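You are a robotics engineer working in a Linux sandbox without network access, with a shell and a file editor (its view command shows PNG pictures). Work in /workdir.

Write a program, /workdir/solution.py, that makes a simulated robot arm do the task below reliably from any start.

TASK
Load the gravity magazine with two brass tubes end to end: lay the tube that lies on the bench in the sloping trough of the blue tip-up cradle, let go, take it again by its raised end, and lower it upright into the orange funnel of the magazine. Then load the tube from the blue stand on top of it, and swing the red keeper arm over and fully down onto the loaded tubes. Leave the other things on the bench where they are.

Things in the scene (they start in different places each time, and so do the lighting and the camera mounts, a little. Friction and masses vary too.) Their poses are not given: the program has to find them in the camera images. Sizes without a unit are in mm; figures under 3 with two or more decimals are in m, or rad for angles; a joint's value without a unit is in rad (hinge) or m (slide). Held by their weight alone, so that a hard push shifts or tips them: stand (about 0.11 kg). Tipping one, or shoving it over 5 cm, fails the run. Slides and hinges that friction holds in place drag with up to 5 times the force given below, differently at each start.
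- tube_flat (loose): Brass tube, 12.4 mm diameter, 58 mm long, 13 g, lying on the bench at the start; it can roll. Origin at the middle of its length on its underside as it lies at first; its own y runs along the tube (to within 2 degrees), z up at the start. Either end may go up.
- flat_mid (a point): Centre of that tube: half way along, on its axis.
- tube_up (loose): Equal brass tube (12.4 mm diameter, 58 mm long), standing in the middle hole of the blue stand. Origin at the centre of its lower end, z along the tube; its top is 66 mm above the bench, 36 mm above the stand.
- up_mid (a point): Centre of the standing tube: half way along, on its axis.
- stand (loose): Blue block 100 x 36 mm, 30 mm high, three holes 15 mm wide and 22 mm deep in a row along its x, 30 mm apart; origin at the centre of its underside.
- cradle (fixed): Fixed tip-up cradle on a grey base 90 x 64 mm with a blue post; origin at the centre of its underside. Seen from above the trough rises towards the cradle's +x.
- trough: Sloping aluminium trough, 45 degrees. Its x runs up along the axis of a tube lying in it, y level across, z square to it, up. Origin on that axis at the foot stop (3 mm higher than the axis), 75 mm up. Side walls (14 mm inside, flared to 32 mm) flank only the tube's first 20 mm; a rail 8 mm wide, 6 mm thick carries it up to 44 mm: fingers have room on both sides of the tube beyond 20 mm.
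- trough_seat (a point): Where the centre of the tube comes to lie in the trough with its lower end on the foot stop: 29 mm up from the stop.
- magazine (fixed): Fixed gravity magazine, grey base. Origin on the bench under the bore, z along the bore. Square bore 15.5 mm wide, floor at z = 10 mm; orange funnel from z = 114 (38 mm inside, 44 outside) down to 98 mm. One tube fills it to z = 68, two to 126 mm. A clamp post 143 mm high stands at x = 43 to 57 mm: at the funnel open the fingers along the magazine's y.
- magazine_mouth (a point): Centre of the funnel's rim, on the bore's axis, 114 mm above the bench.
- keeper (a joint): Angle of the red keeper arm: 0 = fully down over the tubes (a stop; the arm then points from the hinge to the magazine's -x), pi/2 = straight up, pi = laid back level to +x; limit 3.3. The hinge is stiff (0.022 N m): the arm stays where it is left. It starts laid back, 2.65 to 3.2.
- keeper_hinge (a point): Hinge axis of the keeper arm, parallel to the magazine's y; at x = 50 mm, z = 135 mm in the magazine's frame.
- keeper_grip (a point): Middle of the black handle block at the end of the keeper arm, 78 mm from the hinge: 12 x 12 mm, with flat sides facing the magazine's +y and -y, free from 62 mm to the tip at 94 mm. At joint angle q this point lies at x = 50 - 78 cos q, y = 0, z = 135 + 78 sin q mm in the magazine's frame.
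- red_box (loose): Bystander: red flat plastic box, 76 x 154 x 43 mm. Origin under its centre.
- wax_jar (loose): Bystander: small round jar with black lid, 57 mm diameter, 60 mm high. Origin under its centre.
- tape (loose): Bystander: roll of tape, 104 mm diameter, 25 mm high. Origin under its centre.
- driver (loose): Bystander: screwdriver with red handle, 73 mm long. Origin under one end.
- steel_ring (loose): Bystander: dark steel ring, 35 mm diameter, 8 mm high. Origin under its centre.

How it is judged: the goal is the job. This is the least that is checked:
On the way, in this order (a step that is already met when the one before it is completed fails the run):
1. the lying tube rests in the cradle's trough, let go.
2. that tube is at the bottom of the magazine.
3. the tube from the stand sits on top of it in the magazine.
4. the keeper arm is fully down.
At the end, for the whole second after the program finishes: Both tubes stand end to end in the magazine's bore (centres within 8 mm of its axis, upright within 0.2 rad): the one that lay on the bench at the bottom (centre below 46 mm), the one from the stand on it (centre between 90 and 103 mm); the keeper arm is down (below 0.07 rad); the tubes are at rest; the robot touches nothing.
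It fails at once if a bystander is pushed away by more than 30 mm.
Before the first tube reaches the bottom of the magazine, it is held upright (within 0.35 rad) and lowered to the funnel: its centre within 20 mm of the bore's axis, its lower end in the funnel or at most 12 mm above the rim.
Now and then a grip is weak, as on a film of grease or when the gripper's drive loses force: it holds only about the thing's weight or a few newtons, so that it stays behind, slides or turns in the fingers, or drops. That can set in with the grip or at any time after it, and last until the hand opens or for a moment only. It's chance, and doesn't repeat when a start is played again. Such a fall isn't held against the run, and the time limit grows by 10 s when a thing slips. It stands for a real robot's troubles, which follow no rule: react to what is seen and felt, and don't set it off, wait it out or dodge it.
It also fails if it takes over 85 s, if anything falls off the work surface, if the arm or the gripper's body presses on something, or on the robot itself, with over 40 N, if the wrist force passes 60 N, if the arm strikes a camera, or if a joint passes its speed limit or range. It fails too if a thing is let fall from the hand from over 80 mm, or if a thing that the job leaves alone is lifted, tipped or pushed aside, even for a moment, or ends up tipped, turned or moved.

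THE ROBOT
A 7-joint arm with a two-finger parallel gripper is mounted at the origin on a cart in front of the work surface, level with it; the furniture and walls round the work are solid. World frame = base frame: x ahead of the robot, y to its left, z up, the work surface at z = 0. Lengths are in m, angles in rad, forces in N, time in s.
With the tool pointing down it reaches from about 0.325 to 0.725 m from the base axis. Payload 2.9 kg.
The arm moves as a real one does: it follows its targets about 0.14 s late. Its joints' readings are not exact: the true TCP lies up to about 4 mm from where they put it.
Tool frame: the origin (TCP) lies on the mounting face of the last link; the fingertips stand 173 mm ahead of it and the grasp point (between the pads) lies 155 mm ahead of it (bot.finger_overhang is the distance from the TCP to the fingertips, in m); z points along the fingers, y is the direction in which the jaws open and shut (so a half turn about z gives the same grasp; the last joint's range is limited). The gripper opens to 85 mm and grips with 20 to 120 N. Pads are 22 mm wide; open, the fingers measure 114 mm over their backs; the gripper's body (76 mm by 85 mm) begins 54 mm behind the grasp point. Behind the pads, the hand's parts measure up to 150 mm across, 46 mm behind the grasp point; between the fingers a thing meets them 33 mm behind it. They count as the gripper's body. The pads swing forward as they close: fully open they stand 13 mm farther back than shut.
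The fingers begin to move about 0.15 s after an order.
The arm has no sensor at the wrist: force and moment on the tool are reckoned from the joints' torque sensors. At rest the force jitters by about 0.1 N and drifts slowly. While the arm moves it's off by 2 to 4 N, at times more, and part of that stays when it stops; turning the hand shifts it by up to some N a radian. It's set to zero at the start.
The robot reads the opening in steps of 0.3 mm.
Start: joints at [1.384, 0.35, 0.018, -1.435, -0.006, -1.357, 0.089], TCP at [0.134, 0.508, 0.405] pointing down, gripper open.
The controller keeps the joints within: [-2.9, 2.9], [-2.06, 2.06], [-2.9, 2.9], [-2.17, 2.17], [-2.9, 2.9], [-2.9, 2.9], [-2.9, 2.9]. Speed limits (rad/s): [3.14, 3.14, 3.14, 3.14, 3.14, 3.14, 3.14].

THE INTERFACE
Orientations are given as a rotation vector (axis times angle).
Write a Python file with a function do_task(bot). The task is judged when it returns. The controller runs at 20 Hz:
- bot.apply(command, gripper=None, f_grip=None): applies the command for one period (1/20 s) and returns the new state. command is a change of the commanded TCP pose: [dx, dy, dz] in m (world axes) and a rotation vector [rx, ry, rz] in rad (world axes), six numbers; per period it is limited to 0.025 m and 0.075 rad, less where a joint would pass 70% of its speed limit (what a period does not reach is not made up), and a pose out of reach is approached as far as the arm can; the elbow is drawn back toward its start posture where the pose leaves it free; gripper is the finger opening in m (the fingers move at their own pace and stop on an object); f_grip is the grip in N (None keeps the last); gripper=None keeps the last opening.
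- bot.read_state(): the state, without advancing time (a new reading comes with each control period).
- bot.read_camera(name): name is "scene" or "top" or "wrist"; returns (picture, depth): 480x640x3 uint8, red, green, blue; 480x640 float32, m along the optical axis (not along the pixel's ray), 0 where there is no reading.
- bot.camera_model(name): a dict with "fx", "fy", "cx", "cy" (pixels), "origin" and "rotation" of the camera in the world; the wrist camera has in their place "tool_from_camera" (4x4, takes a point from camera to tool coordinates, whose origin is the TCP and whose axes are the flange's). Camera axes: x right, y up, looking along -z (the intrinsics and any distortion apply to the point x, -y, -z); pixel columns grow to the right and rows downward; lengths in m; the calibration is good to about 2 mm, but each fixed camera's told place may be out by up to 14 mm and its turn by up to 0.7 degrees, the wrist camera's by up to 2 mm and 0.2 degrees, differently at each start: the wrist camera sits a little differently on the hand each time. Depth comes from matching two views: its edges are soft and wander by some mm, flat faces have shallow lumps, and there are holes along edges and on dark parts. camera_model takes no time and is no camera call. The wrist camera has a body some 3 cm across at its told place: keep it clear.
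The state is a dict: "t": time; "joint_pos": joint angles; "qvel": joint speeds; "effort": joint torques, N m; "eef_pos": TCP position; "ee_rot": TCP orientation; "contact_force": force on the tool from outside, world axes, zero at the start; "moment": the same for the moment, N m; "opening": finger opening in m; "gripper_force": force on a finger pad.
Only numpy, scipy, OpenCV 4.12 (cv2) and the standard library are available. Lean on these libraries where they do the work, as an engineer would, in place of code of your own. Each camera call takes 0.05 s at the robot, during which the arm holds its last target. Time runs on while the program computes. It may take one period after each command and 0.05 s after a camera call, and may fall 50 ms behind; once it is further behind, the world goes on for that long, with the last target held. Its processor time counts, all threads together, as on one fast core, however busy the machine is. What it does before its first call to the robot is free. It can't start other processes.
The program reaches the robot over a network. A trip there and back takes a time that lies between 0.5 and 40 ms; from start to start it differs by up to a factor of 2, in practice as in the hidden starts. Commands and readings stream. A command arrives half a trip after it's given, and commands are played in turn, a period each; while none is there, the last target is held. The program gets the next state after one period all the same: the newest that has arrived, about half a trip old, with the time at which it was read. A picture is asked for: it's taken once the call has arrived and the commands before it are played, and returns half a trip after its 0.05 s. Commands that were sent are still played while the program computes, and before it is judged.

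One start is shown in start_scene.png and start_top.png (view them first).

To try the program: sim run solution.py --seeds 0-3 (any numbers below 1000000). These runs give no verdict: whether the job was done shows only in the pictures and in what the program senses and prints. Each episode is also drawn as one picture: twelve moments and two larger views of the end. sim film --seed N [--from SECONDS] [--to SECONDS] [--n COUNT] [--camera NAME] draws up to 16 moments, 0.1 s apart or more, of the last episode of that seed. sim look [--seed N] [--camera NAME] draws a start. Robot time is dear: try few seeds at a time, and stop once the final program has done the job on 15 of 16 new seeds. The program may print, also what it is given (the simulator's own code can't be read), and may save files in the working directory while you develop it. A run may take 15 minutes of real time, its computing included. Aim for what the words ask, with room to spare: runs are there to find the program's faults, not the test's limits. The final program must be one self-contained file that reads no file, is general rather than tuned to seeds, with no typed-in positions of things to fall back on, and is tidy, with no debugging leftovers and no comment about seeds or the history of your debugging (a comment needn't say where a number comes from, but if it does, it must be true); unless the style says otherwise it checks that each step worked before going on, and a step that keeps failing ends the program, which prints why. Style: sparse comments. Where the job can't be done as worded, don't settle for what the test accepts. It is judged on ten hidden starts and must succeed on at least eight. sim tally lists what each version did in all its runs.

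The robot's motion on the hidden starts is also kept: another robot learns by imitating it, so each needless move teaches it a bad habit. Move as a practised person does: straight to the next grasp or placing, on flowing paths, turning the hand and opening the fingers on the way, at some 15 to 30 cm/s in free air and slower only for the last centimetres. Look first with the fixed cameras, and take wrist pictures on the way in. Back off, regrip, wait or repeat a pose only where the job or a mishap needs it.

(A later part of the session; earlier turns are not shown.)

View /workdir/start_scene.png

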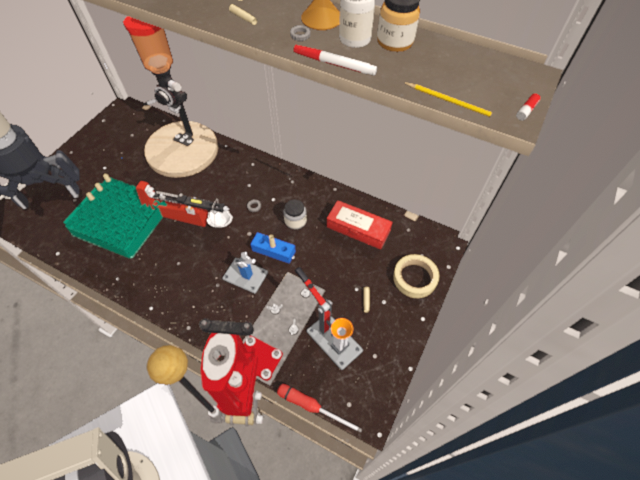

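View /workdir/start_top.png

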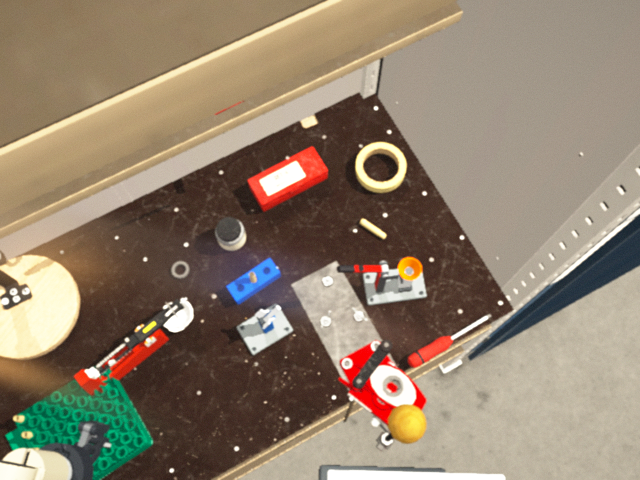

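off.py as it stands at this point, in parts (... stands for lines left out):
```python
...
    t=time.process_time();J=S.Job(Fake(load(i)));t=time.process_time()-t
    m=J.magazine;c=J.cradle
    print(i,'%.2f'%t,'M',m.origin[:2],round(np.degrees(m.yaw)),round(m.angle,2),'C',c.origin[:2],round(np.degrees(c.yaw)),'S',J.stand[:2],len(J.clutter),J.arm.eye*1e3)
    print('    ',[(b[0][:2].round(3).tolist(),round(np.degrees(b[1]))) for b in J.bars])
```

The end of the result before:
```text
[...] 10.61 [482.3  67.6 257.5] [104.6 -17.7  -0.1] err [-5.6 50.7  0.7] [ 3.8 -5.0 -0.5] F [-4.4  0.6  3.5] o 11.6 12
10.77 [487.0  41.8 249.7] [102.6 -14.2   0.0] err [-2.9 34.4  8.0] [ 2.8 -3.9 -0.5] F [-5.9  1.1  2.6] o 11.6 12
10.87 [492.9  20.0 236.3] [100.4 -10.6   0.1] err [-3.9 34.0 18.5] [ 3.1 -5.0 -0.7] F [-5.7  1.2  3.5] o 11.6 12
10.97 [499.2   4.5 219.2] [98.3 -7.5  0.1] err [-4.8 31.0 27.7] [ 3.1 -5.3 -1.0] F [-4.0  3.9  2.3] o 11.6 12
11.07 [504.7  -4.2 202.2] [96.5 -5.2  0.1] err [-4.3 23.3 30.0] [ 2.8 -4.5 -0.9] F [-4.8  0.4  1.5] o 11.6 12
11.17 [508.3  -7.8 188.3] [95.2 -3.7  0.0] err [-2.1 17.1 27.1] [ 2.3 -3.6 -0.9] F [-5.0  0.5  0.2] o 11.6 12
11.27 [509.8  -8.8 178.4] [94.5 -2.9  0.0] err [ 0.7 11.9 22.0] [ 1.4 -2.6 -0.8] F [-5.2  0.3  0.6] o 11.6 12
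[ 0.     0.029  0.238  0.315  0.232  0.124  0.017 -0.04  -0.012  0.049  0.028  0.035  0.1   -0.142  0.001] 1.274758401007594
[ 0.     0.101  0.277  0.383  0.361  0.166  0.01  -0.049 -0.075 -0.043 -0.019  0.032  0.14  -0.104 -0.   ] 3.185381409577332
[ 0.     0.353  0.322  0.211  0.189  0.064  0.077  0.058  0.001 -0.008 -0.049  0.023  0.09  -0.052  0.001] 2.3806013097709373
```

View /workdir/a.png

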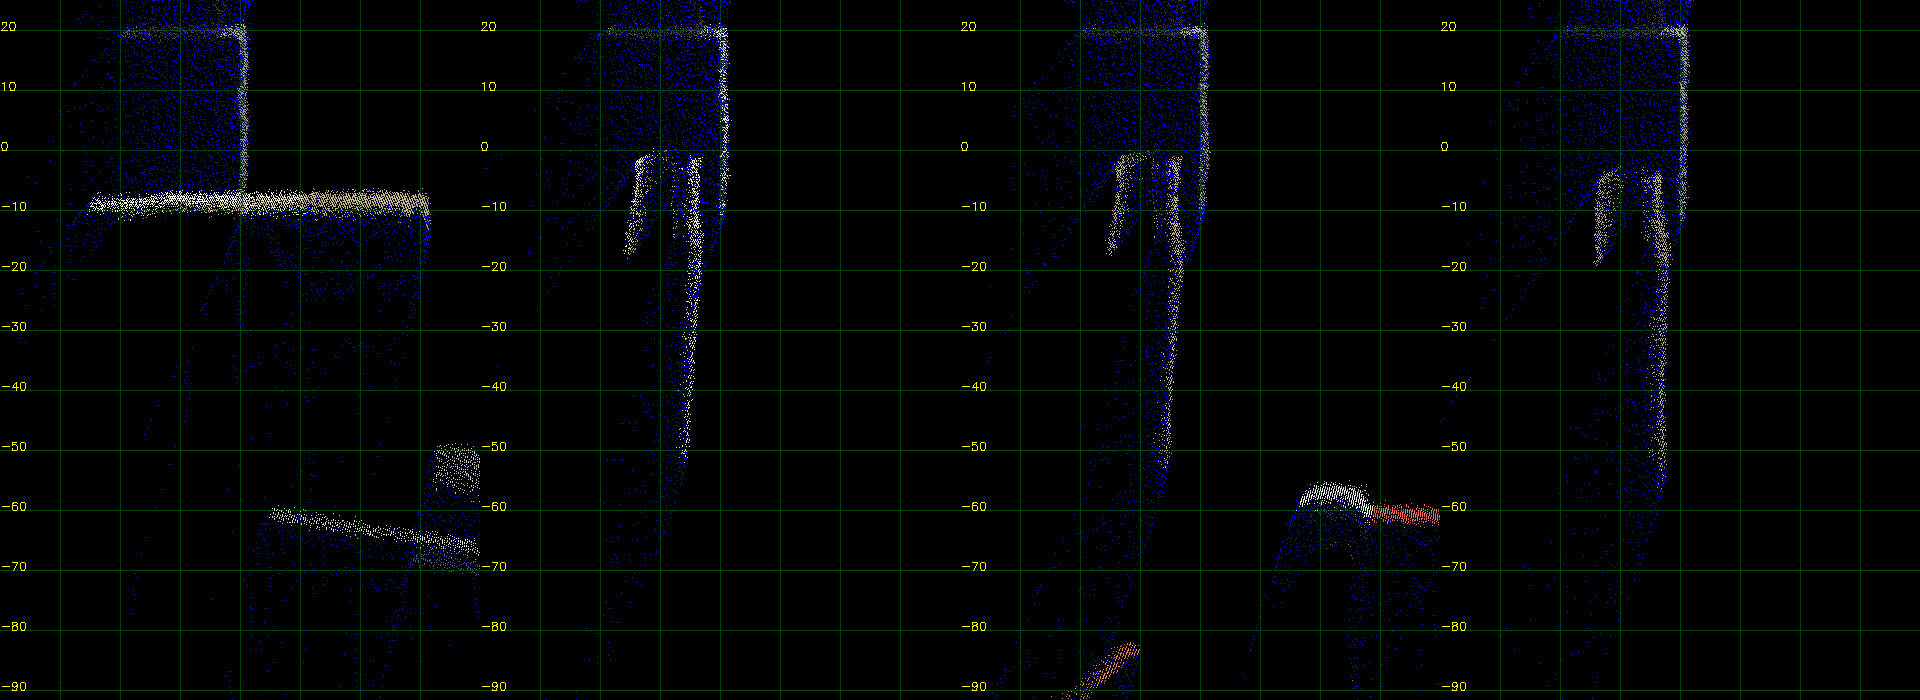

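```bash
cd /workdir; python3 tr.py 0 6.1 7.9 | awk 'NR%2'| cut -c1-150; python3 - <<'E'
from rep import *
r=Rep(0);ims=[]
c=S.Cradle(np.array([.4116,.2973,.0033]),np.radians(-57.7))
for i in (5,6,7,10,11):
    v,pose=r.view(i);n=S.measure_cradle(v,c,pose);print(i,v.bench(),n and (n.origin*1e3,np.degrees(n.yaw)),pose[3:])
    P=(v.points.reshape(-1,3)-c.origin)@c.rot*1e3;C=v.rgb.reshape(-1,3);k=v.solid.ravel()&(abs(P[:,1])<32)
    im=np.zeros((700,600,3),np.uint8)
    x=(300+P[:,0]*6).astype(int);y=(680-P[:,2]*6).astype(int);k&=(x>=0)&(x<600)&(y>=0)&(y<700)
    for t in range(-50,120,10): cv2.line(im,(0,680-t*6),(600,680-t*6),(0,70,0));cv2.line(im,(300-t*6,0),(300-t*6,700),(0,70,0))
    im[y[k],x[k]]=np.maximum(C[k][:,::-1],70);ims.append(im)
cv2.imwrite('a.png',np.hstack(ims[:3]))
for i in (10,11,8):
    v,pose=r.view(i);b=v.bench();P=v.near(np.array([.5137,.309,b+.056]),np.array([.02,.02,.018]),v.colour(14,40,8)&(v.val>80));print(len(P),b,S.fit_tube(P,S.UP,.1))
E
```

View /workdir/a.png

```text
6.13 [414.1 296.0 152.6] [119.1  41.2   0.1] err [12.9 -3.8 10.1] [-3.9 -5.3 -0.5] F [-5.3 -2.6 -5.4] o 10.5 37
6.29 [411.9 297.9 144.8] [121.1  43.6   0.0] err [ 2.2  2.6 10.5] [-2.2 -3.3 -0.5] F [-4.5 -3.2 -5.4] o 10.5 37
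6.39 [412.9 296.8 138.4] [122.1  44.7   0.0] err [-0.4  4.5 11.3] [-1.7 -2.3 -0.6] F [-4.4 -3.7 -4.8] o 10.5 37
6.49 [415.2 294.3 132.9] [122.4  44.9   0.0] err [-2.6  6.0  9.6] [-0.7 -1.1 -0.5] F [-5.9 -2.9 -4.7] o 10.5 37
6.59 [417.8 290.9 127.6] [122.5  44.9   0.0] err [-2.7  6.0  8.9] [-0.2 -0.3 -0.4] F [-6.2 -2.6 -5.0] o 10.5 37
6.69 [420.2 287.3 123.1] [122.5  44.9   0.0] err [-2.1  5.6  7.8] [ 0.0 -0.1 -0.4] F [-5.8 -2.0 -5.4] o 10.5 37
6.79 [421.6 285.1 120.4] [122.5  44.9   0.0] err [-1.3  4.5  5.6] [ 0.1  0.0 -0.4] F [-6.7 -2.2 -5.6] o 10.5 37
6.89 [422.0 284.4 119.6] [122.5  44.9   0.0] err [0.1 2.2 2.9] [ 0.2  0.0 -0.3] F [-6.6 -1.8 -5.5] o 10.5 37
6.99 [422.0 284.4 119.6] [122.5  44.9   0.0] err [0.7 0.4 1.5] [0.6 0.1 0.1] F [-10.3  -2.5  -3.9] o 10.5 37
7.09 [422.0 284.4 119.6] [122.5  44.9   0.0] err [2.0 0.0 1.0] [ 0.4  0.1 -0.2] F [-7.3 -1.4 -5.8] o 15.3 0
7.19 [422.0 284.3 119.6] [122.5  44.8   0.0] err [ 3.3 -1.7  1.1] [ 0.2  0.3 -0.3] F [-7.0 -1.7 -5.8] o 30.1 0
7.29 [422.2 284.1 119.6] [122.5  43.5   0.0] err [ 3.6 -2.5  0.8] [ 0.0  1.6 -0.2] F [-6.4 -1.8 -5.9] o 32.1 0
7.39 [422.7 283.3 119.5] [122.5  39.3   0.0] err [ 1.7 -0.3 -2.1] [0.5 4.8 0.1] F [-5.5 -3.1 -6.5] o 32.1 0
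7.49 [423.4 282.1 119.4] [122.5  32.9   0.0] err [-0.1  2.9 -2.3] [0.8 8.0 0.1] F [-5.2 -2.7 -5.9] o 32.1 0
7.59 [424.2 280.8 119.4] [122.5  26.0   0.0] err [ 0.1  2.0 -2.1] [0.6 9.6 0.2] F [-5.3 -1.3 -5.6] o 32.1 0
7.69 [425.0 279.5 119.3] [122.5  19.1   0.0] err [ 0.2  1.5 -2.0] [ 0.5 10.0  0.2] F [-5.6 -0.5 -4.6] o 32.1 0
7.79 [425.8 278.2 119.2] [122.5  12.3   0.0] err [ 0.2  1.1 -2.0] [ 0.4 10.1  0.2] F [-6.1  0.5 -4.1] o 32.1 0
7.89 [426.5 276.9 119.1] [122.5   5.4   0.0] err [ 0.1  0.8 -2.2] [ 0.4 10.1  0.2] F [-6.1  0.1 -2.1] o 32.1 0
5 0.003898169845342636 (array([411.6191, 297.2934,   3.326 ]), np.float64(-57.740928762074425)) [1.7869 0.3967 0.012 ]
6 0.003429452423006296 (array([409.5769, 300.8337,   3.1954]), np.float64(-61.741023557570635)) [ 2.0148  0.6323 -0.007 ]
7 0.003562255995348096 (array([412.7097, 299.8351,   3.793 ]), np.float64(-56.907800786642326)) [ 2.1388 -0.1078  0.0069]
10 0.0034690299071371555 (array([412.4041, 296.8696,   2.9461]), np.float64(-60.84556307854065)) [ 1.6411 -0.011  -0.0066]
11 0.003420519642531872 (array([412.3532, 296.7721,   2.9379]), np.float64(-59.28328550924454)) [ 1.6422 -0.0054 -0.0068]
16 0.0034690299071371555 None
94 0.003420519642531872 [[0.5137 0.309  0.0434]
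 [0.5137 0.309  0.0657]]
282 0.002042941516265273 [[0.5147 0.3075 0.0407]
 [0.5111 0.3083 0.065 ]]
```

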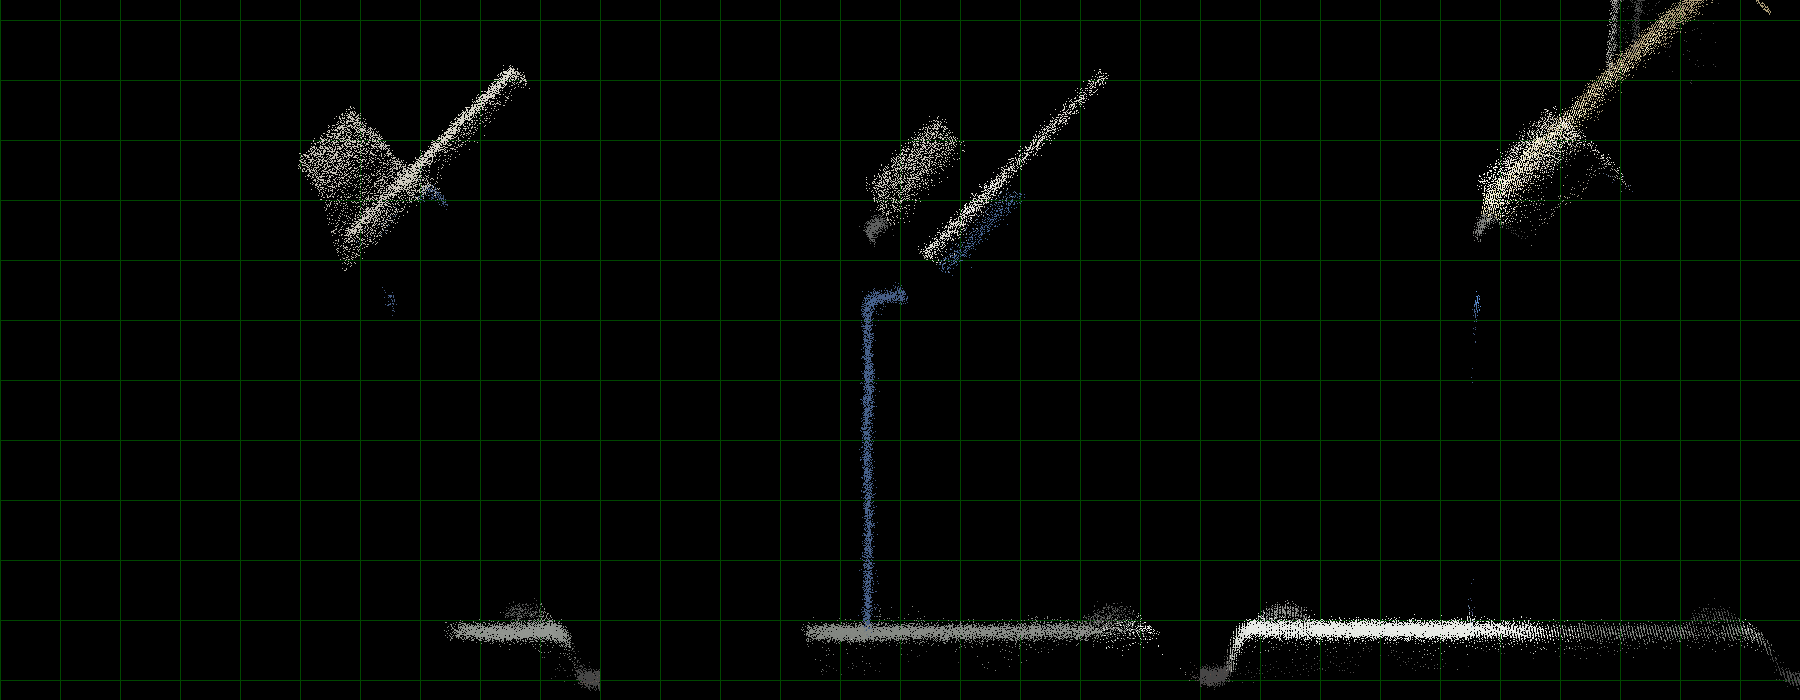

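```bash
cd /workdir; python3 - <<'E'
import re
s=open('solution.py').read()
def rep(a,b):
    global s
    assert s.count(a)==1,(s.count(a),a); s=s.replace(a,b)
def between(a,b,new):
    global s
    i=s.index(a);j=s.index(b,i) if b else len(s); s=s[:i]+new+s[j:]
rep("[-1, 17, -9, 9, 8, 68]]","[-5.5, 17, -9, 9, 8, 64]]")
rep("[-3, 20, -7, 7, -12.2, -6.2]","[-3, 20, -7, 7, -14, -9]")
rep("[ring(48, 35)], 45)","[ring(48, 35)], 90)")
rep('''    def between(self''','''    def brass(self):
        """Pale yellow, or the white of a highlight."""
        return (self.colour(15, 40, 8) & (self.sat < 150) & (self.val > 90)) | (self.val > 250) & (self.sat < 30)

    def between(self''')
between("def measure_standing","def measure_seated",'''def measure_standing(view, near, top):
    """The upright tube whose top is expected at height `top` over the point `near`."""
    top += view.bench()
    for pixels in blobs(view.brass() & view.between(top - 0.07, top + 0.03), 150):
        shape = view.on_plane(pixels, top)
        heights = view.z[pixels[:, 1], pixels[:, 0]]
        if np.linalg.norm((shape - near)[:, :2], axis=1).min() > 0.012 or abs(np.percentile(heights, 97) - top) > 0.007:
            continue
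        rot = frame(heading(shape.mean(0) - view.origin))
        (_, left, _), (far, right, _) = np.percentile(shape @ rot, [0.5, 99.5], axis=0)
        if 0.008 < right - left < 0.016:
            return Tube(rot @ [far - (right - left) / 2, (left + right) / 2, top - LENGTH], UP)
    return None


''')
rep("view.near(pose[:3], 0.085, view.colour(14, 40, 8) & (view.val > 80))","view.near(pose[:3], 0.085, view.brass())")
rep('''    return Tube(foot, unit((other - foot) * [1, 0, 1]))''','''    axis = unit((other - foot) * [1, 0, 1])
    # Seen at a grazing angle, the foot's last millimetres have no depth.
    return Tube(foot - np.clip(LENGTH - 0.001 - np.linalg.norm(other - foot), 0, 0.006) * axis, axis)''')
rep("x = fit(lambda x: Cradle(x[:3], x[3]).distance(points), np.r_[cradle.origin, cradle.yaw])",
 "x = fit(lambda x: np.r_[Cradle(x[:3], x[3]).distance(points), np.full(16, 0.03 * (x[3] - cradle.yaw))],\n            np.r_[cradle.origin, cradle.yaw])")
between("def measure_keeper","# ------",'''def measure_keeper(view, magazine):
    """The magazine with its keeper refitted to the red part of the arm."""
    points = view.near(magazine.hinge + 0.03 * UP, np.array([0.07, 0.07, 0.036]), view.colour(170, 6, 90))
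    local = (points - magazine.hinge) @ magazine.rot
    keep = (abs(local[:, 1]) < 0.016) & (abs(np.hypot(local[:, 0], local[:, 2]) - 0.04) < 0.024)
    if keep.sum() < 200:
        return None
    x, y, z = local[keep].mean(0)
    yaw = magazine.yaw + (y / (x + HINGE[0]) if x > 0 else 0)
    points = thinned(points[keep], 300)
    distance = lambda angle: Magazine(magazine.origin, yaw, angle[0]).keeper_distance(points)
    angle = fit(distance, [np.pi / 2 + np.arctan2(x, z - 0.005)])
    return Magazine(magazine.origin, yaw, angle[0]) if np.median(abs(distance(angle))) < 0.002 else None


def measure_bore(view, magazine):
    """Height of the brass that shows in the funnel, or None."""
    points = view.points[view.brass() & view.between(0, 0.2)] - magazine.origin
    heights = points[np.hypot(points[:, 0], points[:, 1]) < 0.0075, 2]
    return np.percentile(heights, 95) if len(heights) > 80 else None


''')
# trim
rep('''    WINDOW = np.hanning(10)[1:-1] / np.hanning(10).sum()
''','''    WINDOW = np.hanning(10)[1:-1] / np.hanning(10).sum()
    RESPONSE = np.array([0.03, 0.08, 0.15, 0.24, 0.30, 0.20, 0.0])
''')
rep('''        self.sent = self.lead
''','''        self.aims = deque([self.lead] * len(self.RESPONSE), len(self.RESPONSE))
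        self.sent, self.trim, self.trimming = self.lead, np.zeros(6), True
''')
rep('''        pose = self.WINDOW @ np.array(self.trail)
''','''        self.aims.append(self.WINDOW @ np.array(self.trail))
        pose = self.aims[-1] + self.trim
''')
rep('''        self.sent = pose
''','''        self.sent = pose
        if self.trimming:
            self.correct()
''')
rep('''    def wait(self''','''    def correct(self):
        """In slow motion, work off the steady error that joint friction leaves across the path."""
        travel = self.aims[-1] - self.aims[0]
        if np.linalg.norm(travel[:3]) < 0.03 and np.linalg.norm(travel[3:]) < 0.08:
            error = wrap(self.pose_of(self.state) - self.RESPONSE @ np.array(self.aims))
            error[:3] -= travel[:3] * (error[:3] @ travel[:3]) / (travel[:3] @ travel[:3] + 0.003 ** 2)
            limit = np.repeat([0.002, 0.005], 3)
            self.trim = np.clip(self.trim - 0.15 * np.clip(error, -limit, limit), -4 * limit, 4 * limit)

    def relax(self):
        """Aim at where the hand is, so that it no longer pushes."""
        self.lead = self.lead + wrap(self.pose_of(self.state) - self.lead)
        self.trail.extend([self.lead] * 6)

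    def wait(self''')
rep('''                self.lead = np.r_[self.pose_of(self.state)[:3] - 0.001 * way, self.sent[3:]]
                self.trail.extend([self.lead] * 6)
''','''                self.relax()
''')
rep('''        self.wait(0.25)
        for _ in range(30):''','''        self.wait(0.2)
        self.trimming = False
        for _ in range(30):''')
rep('''        if not 0.009 < self''','''        self.trimming = True
        if not 0.009 < self''')
rep("self.end_speed ** 2 + 1.0 * marks","self.end_speed ** 2 + 0.8 * marks")
between("class Job:",None,'''class Job:
    def __init__(self, bot):
        self.bot, self.arm = bot, Arm(bot)
        self.home = self.arm.lead
        self.survey()
        self.arm.calibrate()

    def fixed_views(self):
        views = []
        for name in ("scene", "top"):
            model = self.bot.camera_model(name)
            rot = Rotation.from_rotvec(model["rotation"]).as_matrix()
            views.append(View(self.bot.read_camera(name), model, rot, model["origin"]))
        return views

    def survey(self):
        views = self.first_views = self.fixed_views()
        for view in views:
            view.level()
        marks = np.array([[spot_funnel(v), spot_stand(v)] for v in views])
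        funnel, self.stand = marks.mean(0)
        for view, seen in zip(views, marks):
            view.place(view.rot, view.origin + (marks.mean(0) - seen).mean(0))
        self.magazine = spot_magazine(views, funnel)
        self.cradle = spot_cradle(*views, self.stand)
        self.middle = (funnel + self.stand) / 2
        self.bars = merge_bars([bar for v in views for bar in spot_lying(v, self.middle, 0.3)])
        if not self.bars:
            raise Failure("the lying tube is not to be seen")

        cloud = np.vstack([v.points[::2, ::2][(v.solid & v.between(0.018, 0.7))[::2, ::2]] for v in views])
        cloud = cloud[np.linalg.norm((cloud - self.middle)[:, :2], axis=1) < 0.55]
        cloud = cloud[np.unique(np.floor(cloud / 0.01) @ [1, 1e3, 1e6], return_index=True)[1]]
        off_the_arm = (abs(cloud @ frame(heading(self.home))[:, 1]) > 0.14) | (cloud[:, 2] < 0.15)
        models = cKDTree(np.vstack([self.magazine.outline(), self.cradle.outline()]))
        cloud = cloud[off_the_arm & (models.query(cloud, distance_upper_bound=0.025)[0] > 0.025)]
        undersides = cloud[cloud[:, 2] > 0.4] - 0.02 * UP
        self.clutter = np.vstack([cloud, undersides, self.stand + np.outer([0.04, 0.053, STANDING_TOP], UP)])
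        self.offset = None

    def register(self, offset):
        """Shift all that the fixed cameras saw to agree with the first wrist picture."""
        if self.offset is None:
            self.offset = offset = offset * [1, 1, 0]
            self.clutter, self.stand = self.clutter + offset, self.stand + offset
            self.cradle = Cradle(self.cradle.origin + offset, self.cradle.yaw)
            self.magazine = Magazine(self.magazine.origin + offset, self.magazine.yaw, self.magazine.angle)

    def obstacles(self):
        return cKDTree(np.vstack([self.clutter, self.magazine.outline(), self.cradle.outline()]),
                       balanced_tree=False, compact_nodes=False)

    def route(self, goal, arrive=UP, lift=None, load=None):
        """Draw clear by `lift`, then curve over to come in at the goal from the side `arrive`."""
        leave = 0.025 * unit(lift) if lift is not None else 0.01 * UP
        start = self.arm.lead if lift is None else shifted(self.arm.lead, lift)
        lead_in = min(0.04, 0.4 * np.linalg.norm((goal - start)[:3]))
        path = plan_path(start, leave * lead_in / 0.04, goal, lead_in * arrive, self.obstacles(), load)
        self.arm.move(start, BRISK)
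        return self.arm.follow(path[1:], FAST, SLOW)

    def best_pose(self, poses, next_yaw):
        """The pose with least turning and leaning that leaves the hand room."""
        poses = np.array([p for p in poses if abs(p[3] - heading(p)) < 2.65])
        obstacles = self.obstacles()
        room = np.minimum(clearance(poses, obstacles), clearance(shifted(poses, 0.03 * UP), obstacles))
        turning = abs(poses[:, 3] - self.arm.lead[3]) + abs(poses[:, 3] - next_yaw)
        return poses[np.argmin(turning + 4 * abs(poses[:, 4:]).sum(1) + 400 * np.maximum(0.012 - room, 0))]

    def cradle_yaw(self):
        """The camera goes on the trough's low side."""
        return reachable_yaw(self.cradle.yaw + np.pi, self.cradle.origin)

    def magazine_yaw(self):
        """The camera goes on the post's side."""
        return reachable_yaw(self.magazine.yaw, self.magazine.origin)

    def approach(self, route, measure, goal, name):
        """Run in on a route, bending it to what the wrist camera finds; look again at rest if need be."""
        found = None
        for until in (lambda: route.left < 0.08, lambda: False):
            route.run(until)
            found = measure(self.arm.look()[0]) or found
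            if found:
                route.bend(goal(found))
        if not found:
            self.arm.settle()
            found = measure(self.arm.look()[0])
        if not found:
            raise Mishap(f"{name} is not in sight")
        return found

    def look_at_held(self):
        view, pose = self.arm.look()
        held = measure_held(view, pose)
        if held is None:
            raise Mishap("the tube is not in the fingers")
        return held, view, pose

    def pick_lying(self, bar):
        """Take the tube across, off its middle, with the longer end on the camera's side."""
        arm = self.arm

        def grasp(bar, yaw, tilt, roll):
            yaw += wrap(2 * (bar.heading - yaw)) / 2
            pinch = bar.middle - 0.010 * frame(yaw)[:, 0] + 0.010 * (abs(tilt) + abs(roll)) * UP
            return pose_at(pinch, (yaw, tilt, roll), (0, 0, 0.005 - TIP))

        leans = [(t, r) for t in (0, -0.25, 0.25) for r in (0, -0.1, 0.1, -0.2, 0.2)]
        yaws = [reachable_yaw(bar.heading + half, bar.middle) for half in (0, np.pi)]
        angles = self.best_pose([grasp(bar, yaw, *lean) for yaw in yaws for lean in leans], self.cradle_yaw())[3:]
        hover = lambda bar: shifted(grasp(bar, *angles), 0.03 * UP)
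        arm.opening = AJAR
        seen = self.approach(self.route(hover(bar)), lambda view: measure_lying(view, bar.middle), hover,
                             "the lying tube")
        self.register(seen.middle - bar.middle)
        pose = grasp(seen, *angles)
        arm.advance([shifted(pose, 0.018 * UP), pose], SLOW)
        arm.close(GRIP_TUBE)
        rot, along = frame(*pose[3:]), frame(pose[3])[:, 0]
        return Tube((seen.middle + LENGTH / 2 * along - pose[:3]) @ rot, -along @ rot)

    def lay_in_trough(self, held):
        arm = self.arm

        def fitting_tilt():
            return np.clip(-SLOPE - lean_of(held), 0, SLOPE + 0.15)

        def laid(height):
            clear_of_walls = 0.036 - (PINCH - held.foot) @ held.axis
            foot = self.cradle.stop + self.cradle.trough @ [max(0.0035, clear_of_walls), 0, height]
            return pose_at(foot, (self.cradle_yaw(), tilt, 0), held.foot)

        tilt = fitting_tilt()
        route = self.route(laid(0.03), self.cradle.trough[:, 2], 0.02 * UP, held.foot)
        for distance in (0.09, 0.0):
            route.run(lambda: route.left <= distance)
            held, view, pose = self.look_at_held()
            self.cradle = measure_cradle(view, self.cradle, pose) or self.cradle
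            tilt = fitting_tilt() if distance else tilt
            route.bend(laid(0.03))
        path = [laid(0.018), laid(0.001)]
        if lean_of(held) + tilt + SLOPE > 0.15:
            # The tube has drooped in the fingers: set its foot down first, then tip it onto the rail.
            free = (PINCH - held.foot) @ held.axis
            path = [laid(0.02), laid(0.003),
                    pose_at(self.cradle.stop + self.cradle.trough @ [free + 0.003, 0, 0.003], path[0][3:], PINCH)]
        arm.advance(path, SLOW)
        arm.release()

    def take_seated(self, astride):
        """Take the tube in the trough along its axis; open fingers astride it just swing round."""
        arm, depth = self.arm, 0.019
        grasp = lambda tube: end_grasp(tube, self.cradle_yaw(), -SLOPE, depth)
        hover = lambda tube: backed(grasp(tube), depth + 0.012)
        measure = lambda view: measure_seated(view, self.cradle)
        tube = Tube(self.cradle.stop, self.cradle.trough[:, 0])
        arm.opening = AJAR
        if astride:
            route = arm.follow(np.linspace(arm.lead, grasp(tube), 12)[1:], FAST, SLOW)
            route.run(lambda: route.left < 0.10)
            tube = measure(arm.look()[0]) or measure(arm.look()[0])
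            if tube is None:
                raise Mishap("the tube does not rest in the trough")
            route.bend(grasp(tube))
            route.run()
            arm.wait(0.4)
        else:
            tube = self.approach(self.route(hover(tube), tube.axis), measure, hover, "the tube in the trough")
            arm.advance([backed(grasp(tube), depth + 0.003), grasp(tube)], SLOW)
        arm.close(GRIP_TUBE)
        return Tube((depth - LENGTH - TIP) * UP, UP), self.cradle.trough @ [0.013, 0, 0.022]

    def take_standing(self):
        arm, depth = self.arm, 0.016
        tube = Tube(self.stand + (STANDING_TOP - LENGTH) * UP, UP)
        yaws = self.magazine_yaw() + np.arange(-6, 4) * 0.25
        yaw = self.best_pose([end_grasp(tube, y, 0, depth) for y in yaws], self.magazine_yaw())[3]
        hover = lambda tube: backed(end_grasp(tube, yaw, 0, depth), 0.033)
        arm.opening = AJAR
        tube = self.approach(self.route(hover(tube)), lambda view: measure_standing(view, self.stand, STANDING_TOP),
                             hover, "the tube in the stand")
        self.stand, pose = tube.foot * [1, 1, 0], end_grasp(tube, yaw, 0, depth)
        if not arm.advance([backed(pose, 0.022), pose], SLOW):
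            raise Mishap("the fingers were stopped over the stand")
        arm.close(GRIP_TUBE)
        return Tube((depth - LENGTH - TIP) * UP, UP), 0.035 * UP

    def insert(self, held, lift, loaded):
        """Carry the tube to the funnel and let go with its foot well down the bore."""
        arm = self.arm

        def upright(height, yaw):
            return pose_at(self.magazine.origin + height * UP, (yaw, -lean_of(held), 0), held.foot)

        for _ in range(TRIES):
            planned, yaw = lean_of(held), self.magazine_yaw()
            if abs(planned) > 1.1:
                raise Mishap("the tube has turned across the fingers")
            if abs(planned) > 0.12:
                yaws = [reachable_yaw(yaw + k * np.pi / 8, self.magazine.origin) for k in range(16)]
                yaw = self.best_pose([upright(0.085, y) for y in yaws], yaw)[3]
            route = self.route(upright(RIM + 0.02, yaw), UP, lift, held.foot)
            route.run()
            arm.move(upright(RIM + 0.010, yaw), SLOW)
            held, view, _ = self.look_at_held()
            found, lift = measure_magazine(view, self.magazine), None
            self.magazine = found or self.magazine
            if not found or abs(lean_of(held) - planned) > 0.15:
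                continue
            free = -held.foot @ held.axis - TIP * np.cos(lean_of(held)) - 0.011 * abs(np.sin(lean_of(held)))
            depth = max(RIM + 0.003 - free, FLOOR + LENGTH + 0.004)
            if arm.advance([upright(RIM - 0.002, yaw), upright(depth, yaw)], SLOW):
                break
            lift = 0.02 * UP
        else:
            raise Failure("the tube will not go down the funnel")
        arm.release()
        arm.move(shifted(arm.lead, 0.035 * UP), BRISK)
        self.check_loaded(arm.look()[0], loaded)

    def check_loaded(self, view, loaded):
        """The first tube sinks out of the funnel; the second one's top stands where two tubes reach."""
        top = measure_bore(view, self.magazine)
        self.magazine = measure_keeper(view, self.magazine) or self.magazine
        if not loaded and top is not None and top > 0.09:
            raise Mishap("the tube has not slid down the bore")
        if loaded and (top is None or abs(top - FLOOR - 2 * LENGTH) > 0.007):
            raise Mishap("the tube does not sit on the first one")

    def search(self, loaded):
        """Find a lost tube: a Bar on the bench, "trough", "stand" or "magazine"."""
        arm = self.arm
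        lost = arm.pose_of(arm.state)
        arm.settle()
        if arm.holding:
            self.put_down()
            lost = arm.lead
        arm.release()
        places = {"trough": self.cradle.stop, "stand": self.stand, "magazine": self.magazine.origin}
        if not loaded:
            del places["stand"]
        near = [name for name, point in places.items() if np.linalg.norm((point - lost[:3])[:2]) < 0.06]
        if arm.lead[2] < 0.06 or near:
            arm.move(backed(arm.lead, 0.03), BRISK)
        arm.wait(0.5)
        view = arm.look()[0]
        found = next((name for name in near if self.lies_in(name, view, loaded)), None)
        found = found or measure_lying(view, lost[:3], 0.13) or self.new_bar()
        if found:
            return found
        for name in near:
            if self.lies_in(name, self.inspect(places[name]), loaded):
                return name
        self.route(self.home).run()
        arm.settle()
        found = self.new_bar() or next(
            (name for name in places if name not in near and self.lies_in(name, self.inspect(places[name]), loaded)), None)
        if not found:
            raise Failure("the tube is lost")
        return found

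    def put_down(self):
        """Return a tube that sits badly in the fingers to the trough."""
        held = measure_held(*self.arm.look())
        if held:
            self.lay_in_trough(held)
        self.arm.holding = False

    def inspect(self, point):
        """A picture from straight above a point."""
        self.route(pose_at(point * [1, 1, 0] + 0.3 * UP, (self.magazine_yaw(), 0, 0), self.arm.eye)).run()
        self.arm.wait(0.5)
        return self.arm.look()[0]

    def lies_in(self, name, view, loaded):
        if name == "trough":
            return measure_seated(view, self.cradle) is not None
        if name == "stand":
            return measure_standing(view, self.stand, STANDING_TOP) is not None
        top = measure_bore(view, self.magazine)
        return top is not None and (abs(top - FLOOR - 2 * LENGTH) < 0.007 if loaded else top < 0.08)

    def new_bar(self):
        """A lying tube that the fixed cameras see and that is not one of the start's look-alikes."""
        bars = []
        for view, first in zip(self.fixed_views(), self.first_views):
            view.place(first.rot, first.origin)
            bars += spot_lying(view, self.middle, 0.45, since=first)
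        offset = 0 if self.offset is None else self.offset
        return next((Bar(bar.middle + offset, bar.heading, bar.contrast) for bar in merge_bars(bars)), None)

    def load(self, place, loaded):
        """Bring the tube from its place into the magazine, on top of `loaded` others."""
        for attempt in range(TRIES):
            try:
                if attempt:
                    place = self.search(loaded)
                if isinstance(place, Bar):
                    self.lay_in_trough(self.pick_lying(place))
                    self.insert(*self.take_seated(astride=True), loaded)
                elif place == "trough":
                    self.insert(*self.take_seated(astride=False), loaded)
                elif place == "stand":
                    self.insert(*self.take_standing(), loaded)
                return
            except Mishap as mishap:
                print(f"Tube {loaded + 1}: {mishap}.")
        raise Failure(f"tube {loaded + 1} could not be loaded in {TRIES} tries")

    def swing_keeper(self):
        arm, reach = self.arm, HANDLE + 0.002
        grasp = lambda m, angle: pose_at(m.handle(angle, reach) + 0.003 * UP, (self.magazine_yaw(), 0, 0))
        hover = lambda m: backed(grasp(m, m.angle), 0.036)
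        arm.opening = AJAR
        self.route(hover(self.magazine)).run()
        keeper = self.magazine = measure_keeper(arm.look()[0], self.magazine) or self.magazine
        if not arm.advance([backed(grasp(keeper, keeper.angle), 0.026), grasp(keeper, keeper.angle)], SLOW):
            raise Mishap("the fingers were stopped over the handle")
        arm.close(GRIP_KEEPER)
        arm.trimming = False
        arm.follow([grasp(keeper, a) for a in np.linspace(keeper.angle, min(keeper.angle, 0.3), 24)], 0.17, 0.1).run()
        # The handle creeps in the pads as it pivots, so the last stretch is taken from a picture.
        view, pose = arm.look()
        keeper = self.magazine = measure_keeper(view, keeper) or Magazine(keeper.origin, keeper.yaw, 0.8)
        goal = np.r_[pose[:3] + keeper.handle(-0.05) - keeper.handle(keeper.angle), arm.lead[3:]]
        goal[2] = max(goal[2], keeper.origin[2] + RIM + TIP - 0.004)
        arm.advance(goal, SLOW, limit=15.0)
        arm.wait(0.15)
        arm.relax()

    def close_keeper(self):
        arm = self.arm
        for _ in range(TRIES):
            try:
                self.swing_keeper()
            except Mishap as mishap:
                print(f"Keeper: {mishap}.")
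            arm.release()
            arm.trimming = True
            arm.move(shifted(arm.lead, 0.05 * UP), BRISK)
            arm.settle()
            found = measure_keeper(arm.look()[0], self.magazine)
            found = found or measure_keeper(self.inspect(self.magazine.hinge), self.magazine)
            if found and found.angle < 0.04:
                return
            self.magazine = found or self.magazine
        raise Failure("the keeper will not go down")


def do_task(bot):
    try:
        job = Job(bot)
        job.load(job.bars[0], 0)
        job.load("stand", 1)
        job.close_keeper()
        print("Both tubes are loaded and the keeper is down.")
    except Failure as reason:
        print(f"Stopped: {reason}.")
''')
rep('''Tube = namedtuple("Tube", "foot axis")
''','''Tube = namedtuple("Tube", "foot axis")
Bar = namedtuple("Bar", "middle heading contrast")
''')
rep("FLIP = np.diag","PINCH = -0.012 * UP\nFLIP = np.diag")
rep('''    pinch = np.array([0, 0, -0.010])
''','')
s=s.replace("points - pinch","points - PINCH").replace("e - pinch","e - PINCH")
rep('''def box_distance''','''def reachable_yaw(yaw, point):
    """The same yaw, counted within the last joint's range for a hand at `point`."""
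    return heading(point) + wrap(yaw - heading(point))


def lean_of(held):
    """Angle of a held tube to the fingers; a hand tilted by minus this holds it upright."""
    return np.arctan2(held.axis[0], held.axis[2])


def end_grasp(tube, yaw, tilt, depth):
    """The pose with the fingertips `depth` down from the tube's upper end."""
    return pose_at(tube.foot + (LENGTH - depth) * tube.axis, (yaw, tilt, 0), -TIP * UP)


def box_distance''')
between("def spot_lying","def spot_blob",'''def spot_lying(view, centre, reach, since=None, cell=0.002):
    """Brass bars on the bench, best first; with `since`, only those which that earlier view lacks."""
    size = 2 * int((reach + 0.045) / cell) + 1

    def brass_chart(view):
        red, green, blue = cv2.split(view.rgb.astype(np.float32))
        chart = view.plan(2 * np.minimum(red, green) - 1.5 * blue, centre, 0.008, cell, size)
        return cv2.GaussianBlur(chart, (0, 0), 0.0015 / cell)

    brass = brass_chart(view)
    height = cv2.medianBlur(view.plan(view.z, centre, 0.008, cell, size), 5)
    likely = (brass - cv2.GaussianBlur(brass, (0, 0), 0.010 / cell) > 18) & (abs(height - 0.004) < 0.017)
    if since:
        likely &= brass - brass_chart(since) > 25
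    seeds = np.argwhere(likely)[:, ::-1]
    seeds = seeds[np.linalg.norm(seeds - size // 2, axis=1) < reach / cell]
    if not len(seeds):
        return []
    inside = [patch(x - 7, x + 7, 0, 0, 3, 1) for x in (-18, 0, 18)]
    outside = [patch(-22, 22, y, y, 4, 1) for y in (-12, 12)] + [patch(x, x, -6, 6, 1, 3) for x in (-37, 37)]
    score, angle = match(brass, seeds, cell, inside, outside, 24)
    bars = []
    while score.max() > 25 and len(bars) < 5:
        i = score.argmax()
        bars.append(Bar(np.r_[centre[:2] + (seeds[i] - size // 2) * cell, RADIUS], angle[i], score[i]))
        score[np.linalg.norm(seeds - seeds[i], axis=1) < 0.02 / cell] = 0
    return bars


def merge_bars(bars):
    """Bars from both fixed cameras, ranked by their joint contrast."""
    def joint(bar):
        return sum(b.contrast for b in bars if np.linalg.norm(b.middle - bar.middle) < 0.015), bar.contrast

    return sorted(bars, key=joint, reverse=True)


''')
rep('''def measure_lying(view, near):
    """Middle and heading of the tube that lies near a point, with the bench's height there."""
    for _, middle, angle in spot_lying(view, near, 0.04)[:2]:''','''def measure_lying(view, near, reach=0.05):
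    """The tube that lies near a point."""
    for middle, angle, contrast in spot_lying(view, near, reach)[:3]:''')
rep("return middle, heading(ends[1] - ends[0])","return Bar(middle, heading(ends[1] - ends[0]), contrast)")
rep('''    return (obstacles.query(spheres(poses, HAND))[0] - np.r_[HAND[:, 3], WRIST[:, 3]])''','''    """Least gap at each pose, the fingertips aside."""
    return (obstacles.query(spheres(poses, HAND[2:]))[0] - np.r_[HAND[2:, 3], WRIST[:, 3]]).min(1)''')
between("    def sees(","    def step(","")
open('solution.py','w').write(s)
w=open('wrap.txt').read().replace("isinstance(r,tuple) and isinstance(r[0],np.ndarray): return f\"{r[0]*1e3} {np.degrees(r[1]):.1f}\"","isinstance(r,Bar): return f\"{r[0]*1e3} {np.degrees(r[1]):.1f} c{r[2]:.0f}\"").replace("arm.sent)[:3]","arm.aims[-1])[:3]").replace("open {arm","trim {arm.trim[:3]*1e3} open {arm").replace("'check_loaded'","'inspect'")
open('wrap.txt','w').write(w)
E
sed -i 's/round(np.degrees(b\[1\])))/round(np.degrees(b[1])),round(b[2]))/; s/in J.bars/in J.bars[:5]/' off.py; python3 off.py; python3 - <<'E'
from rep import *
r=Rep(0)
c=S.Cradle(np.array([.4106,.2993,.0]),np.radians(-60))
for i in (5,6,7,10,11):
    v,pose=r.view(i);n=S.measure_cradle(v,c,pose);print(i,n and (n.origin*1e3,np.degrees(n.yaw)))
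for i in (6,8,10,11): print(i,S.measure_standing(r.view(i)[0],np.array([.513,.306,0]),.066))
for i in (5,6,8,9,12,13): print(i,S.measure_held(*r.view(i)))
m=S.Magazine(np.array([.5141,-.0092,.0033]),np.radians(94.3),3.1)
for i in (9,12,13,14,15):
    v=r.view(i)[0];k=S.measure_keeper(v,m);print(i,k and (np.degrees(k.yaw),k.angle),S.measure_bore(v,m))
E
```

```text
0 0.12 M [ 0.5166 -0.0144] 94 3.14 C [0.4168 0.2911] -60 S [0.5201 0.3001] 12111 [ 76.3287  16.3498 123.9076]
     [([0.626, 0.083], 75, 125), ([0.624, 0.085], 75, 118), ([0.748, 0.087], 38, 84), ([0.756, 0.085], 15, 54), ([0.736, 0.021], 128, 93)]
1 0.10 M [0.5075 0.023 ] 118 3.07 C [0.3854 0.3063] -58 S [0.4835 0.3058] 12792 [ 76.2249  14.381  124.1647]
     [([0.579, 0.08], 52, 176), ([0.585, 0.084], 60, 115), ([0.727, 0.102], 30, 100), ([0.725, 0.108], 38, 98), ([0.761, 0.026], 15, 101)]
2 0.10 M [ 0.4944 -0.0055] 98 3.14 C [0.401  0.2814] -64 S [0.5026 0.3003] 13344 [ 76.6793  15.8675 124.4836]
     [([0.62, 0.095], 45, 162), ([0.622, 0.099], 45, 125), ([0.732, 0.075], 15, 88), ([0.73, 0.077], 30, 81), ([0.71, 0.011], 128, 96)]
3 0.10 M [ 0.4888 -0.0058] 109 2.93 C [0.3899 0.2927] -54 S [0.4884 0.2985] 12763 [ 75.0854  15.6952 123.6845]
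     [([0.593, 0.1], 60, 139), ([0.591, 0.098], 60, 114), ([0.761, 0.024], 15, 88), ([0.759, 0.016], 15, 64), ([0.741, 0.024], 172, 76)]
4 0.11 M [0.5208 0.0034] 97 3.14 C [0.3807 0.3051] -48 S [0.495  0.3127] 12683 [ 74.9533  15.5332 126.1243]
     [([0.62, 0.116], 105, 128), ([0.616, 0.11], 105, 87), ([0.716, 0.068], 60, 90), ([0.714, 0.06], 52, 46), ([0.746, 0.09], 15, 97)]
5 0.10 M [0.5015 0.0166] 108 2.95 C [0.3676 0.3113] -52 S [0.4967 0.3118] 14036 [ 73.7253  16.0627 124.7193]
     [([0.611, 0.098], 52, 126), ([0.611, 0.096], 45, 111), ([0.751, 0.086], 38, 87), ([0.761, 0.08], 15, 64), ([0.751, 0.002], 150, 65)]
6 0.09 M [0.5191 0.0196] 96 3.03 C [0.4001 0.2911] -54 S [0.502  0.3179] 13630 [ 75.3835  16.3465 123.0652]
     [([0.595, 0.089], 150, 128), ([0.595, 0.087], 142, 97), ([0.735, 0.109], 38, 89), ([0.771, 0.033], 15, 85), ([0.747, 0.035], 165, 75)]
7 0.10 M [0.5037 0.0215] 100 3.05 C [0.4001 0.2695] -54 S [0.4909 0.2951] 12913 [ 75.35    15.19   124.1087]
     [([0.617, 0.106], 165, 141), ([0.617, 0.106], 165, 129), ([0.745, 0.096], 15, 95), ([0.747, 0.09], 15, 67), ([0.715, 0.048], 98, 81)]
8 0.09 M [0.5014 0.0218] 113 3.14 C [0.3868 0.2861] -72 S [0.5    0.2878] 14110 [ 75.4264  14.8501 122.9431]
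     [([0.591, 0.089], 120, 140), ([0.589, 0.091], 120, 115), ([0.777, 0.083], 165, 52), ([0.771, 0.091], 0, 80), ([0.791, 0.085], 150, 74)]
9 0.11 M [0.4862 0.0235] 103 2.97 C [0.3937 0.2984] -68 S [0.5056 0.3069] 13579 [ 75.378   16.4695 123.8529]
     [([0.58, 0.105], 105, 152), ([0.584, 0.105], 112, 129), ([0.748, 0.029], 142, 81), ([0.736, 0.029], 128, 59), ([0.754, 0.097], 30, 72)]
10 0.10 M [ 0.5264 -0.0126] 98 3.14 C [0.3726 0.2968] -62 S [0.5131 0.3054] 12900 [ 76.5097  14.4068 124.7292]
     [([0.584, 0.096], 158, 181), ([0.586, 0.098], 150, 126), ([0.742, 0.09], 15, 100), ([0.748, 0.098], 15, 83), ([0.768, 0.01], 15, 112)]
11 0.11 M [0.499  0.0198] 102 2.87 C [0.3662 0.312 ] -54 S [0.4779 0.2837] 14014 [ 76.7046  16.0695 123.9568]
     [([0.576, 0.058], 90, 144), ([0.578, 0.06], 90, 135), ([0.738, 0.08], 15, 96), ([0.728, 0.072], 15, 66), ([0.762, 0.078], 165, 75)]
5 (array([411.9657, 297.4747,   3.3336]), np.float64(-59.68184744368663))
6 (array([411.7056, 297.3456,   3.3452]), np.float64(-59.680380911362185))
7 (array([412.1333, 297.458 ,  11.6175]), np.float64(-60.0425536567043))
10 (array([414.5175, 292.5363,  10.8314]), np.float64(-60.55631828923884))
11 (array([412.0688, 297.5232,  10.8187]), np.float64(-59.90276778311933))
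6 Tube(foot=array([0.5141, 0.3105, 0.0114]), axis=array([0., 0., 1.]))
8 Tube(foot=array([0.5144, 0.3076, 0.01  ]), axis=array([0., 0., 1.]))
10 None
11 Tube(foot=array([0.5142, 0.3093, 0.0114]), axis=array([0., 0., 1.]))
5 Tube(foot=array([ 0.0433,  0.0002, -0.0139]), axis=array([-1.    ,  0.    , -0.0007]))
6 Tube(foot=array([ 0.0425,  0.0004, -0.0138]), axis=array([-1.    ,  0.    ,  0.0004]))
8 Tube(foot=array([-0.0012, -0.0002, -0.0565]), axis=array([0.0447, 0.    , 0.999 ]))
9 Tube(foot=array([-0.0004, -0.001 , -0.0578]), axis=array([0.0267, 0.    , 0.9996]))
12 Tube(foot=array([ 0.0016,  0.0009, -0.0604]), axis=array([ 0.0005, -0.    ,  1.    ]))
13 Tube(foot=array([ 0.0014,  0.0005, -0.0603]), axis=array([0.003, 0.   , 1.   ]))
9 (np.float64(97.810919484218), np.float64(3.1170082154313152)) 0.18950490279197693
12 (np.float64(97.35341209042937), np.float64(3.088566460431763)) None
13 (np.float64(97.85559310707247), np.float64(3.0930171300084854)) 0.19530172346234323
14 (np.float64(97.54757629230357), np.float64(3.088767840933799)) 0.12452087698578834
15 (np.float64(94.3), np.float64(0.21493898746494913)) 0.15270978657603265
```

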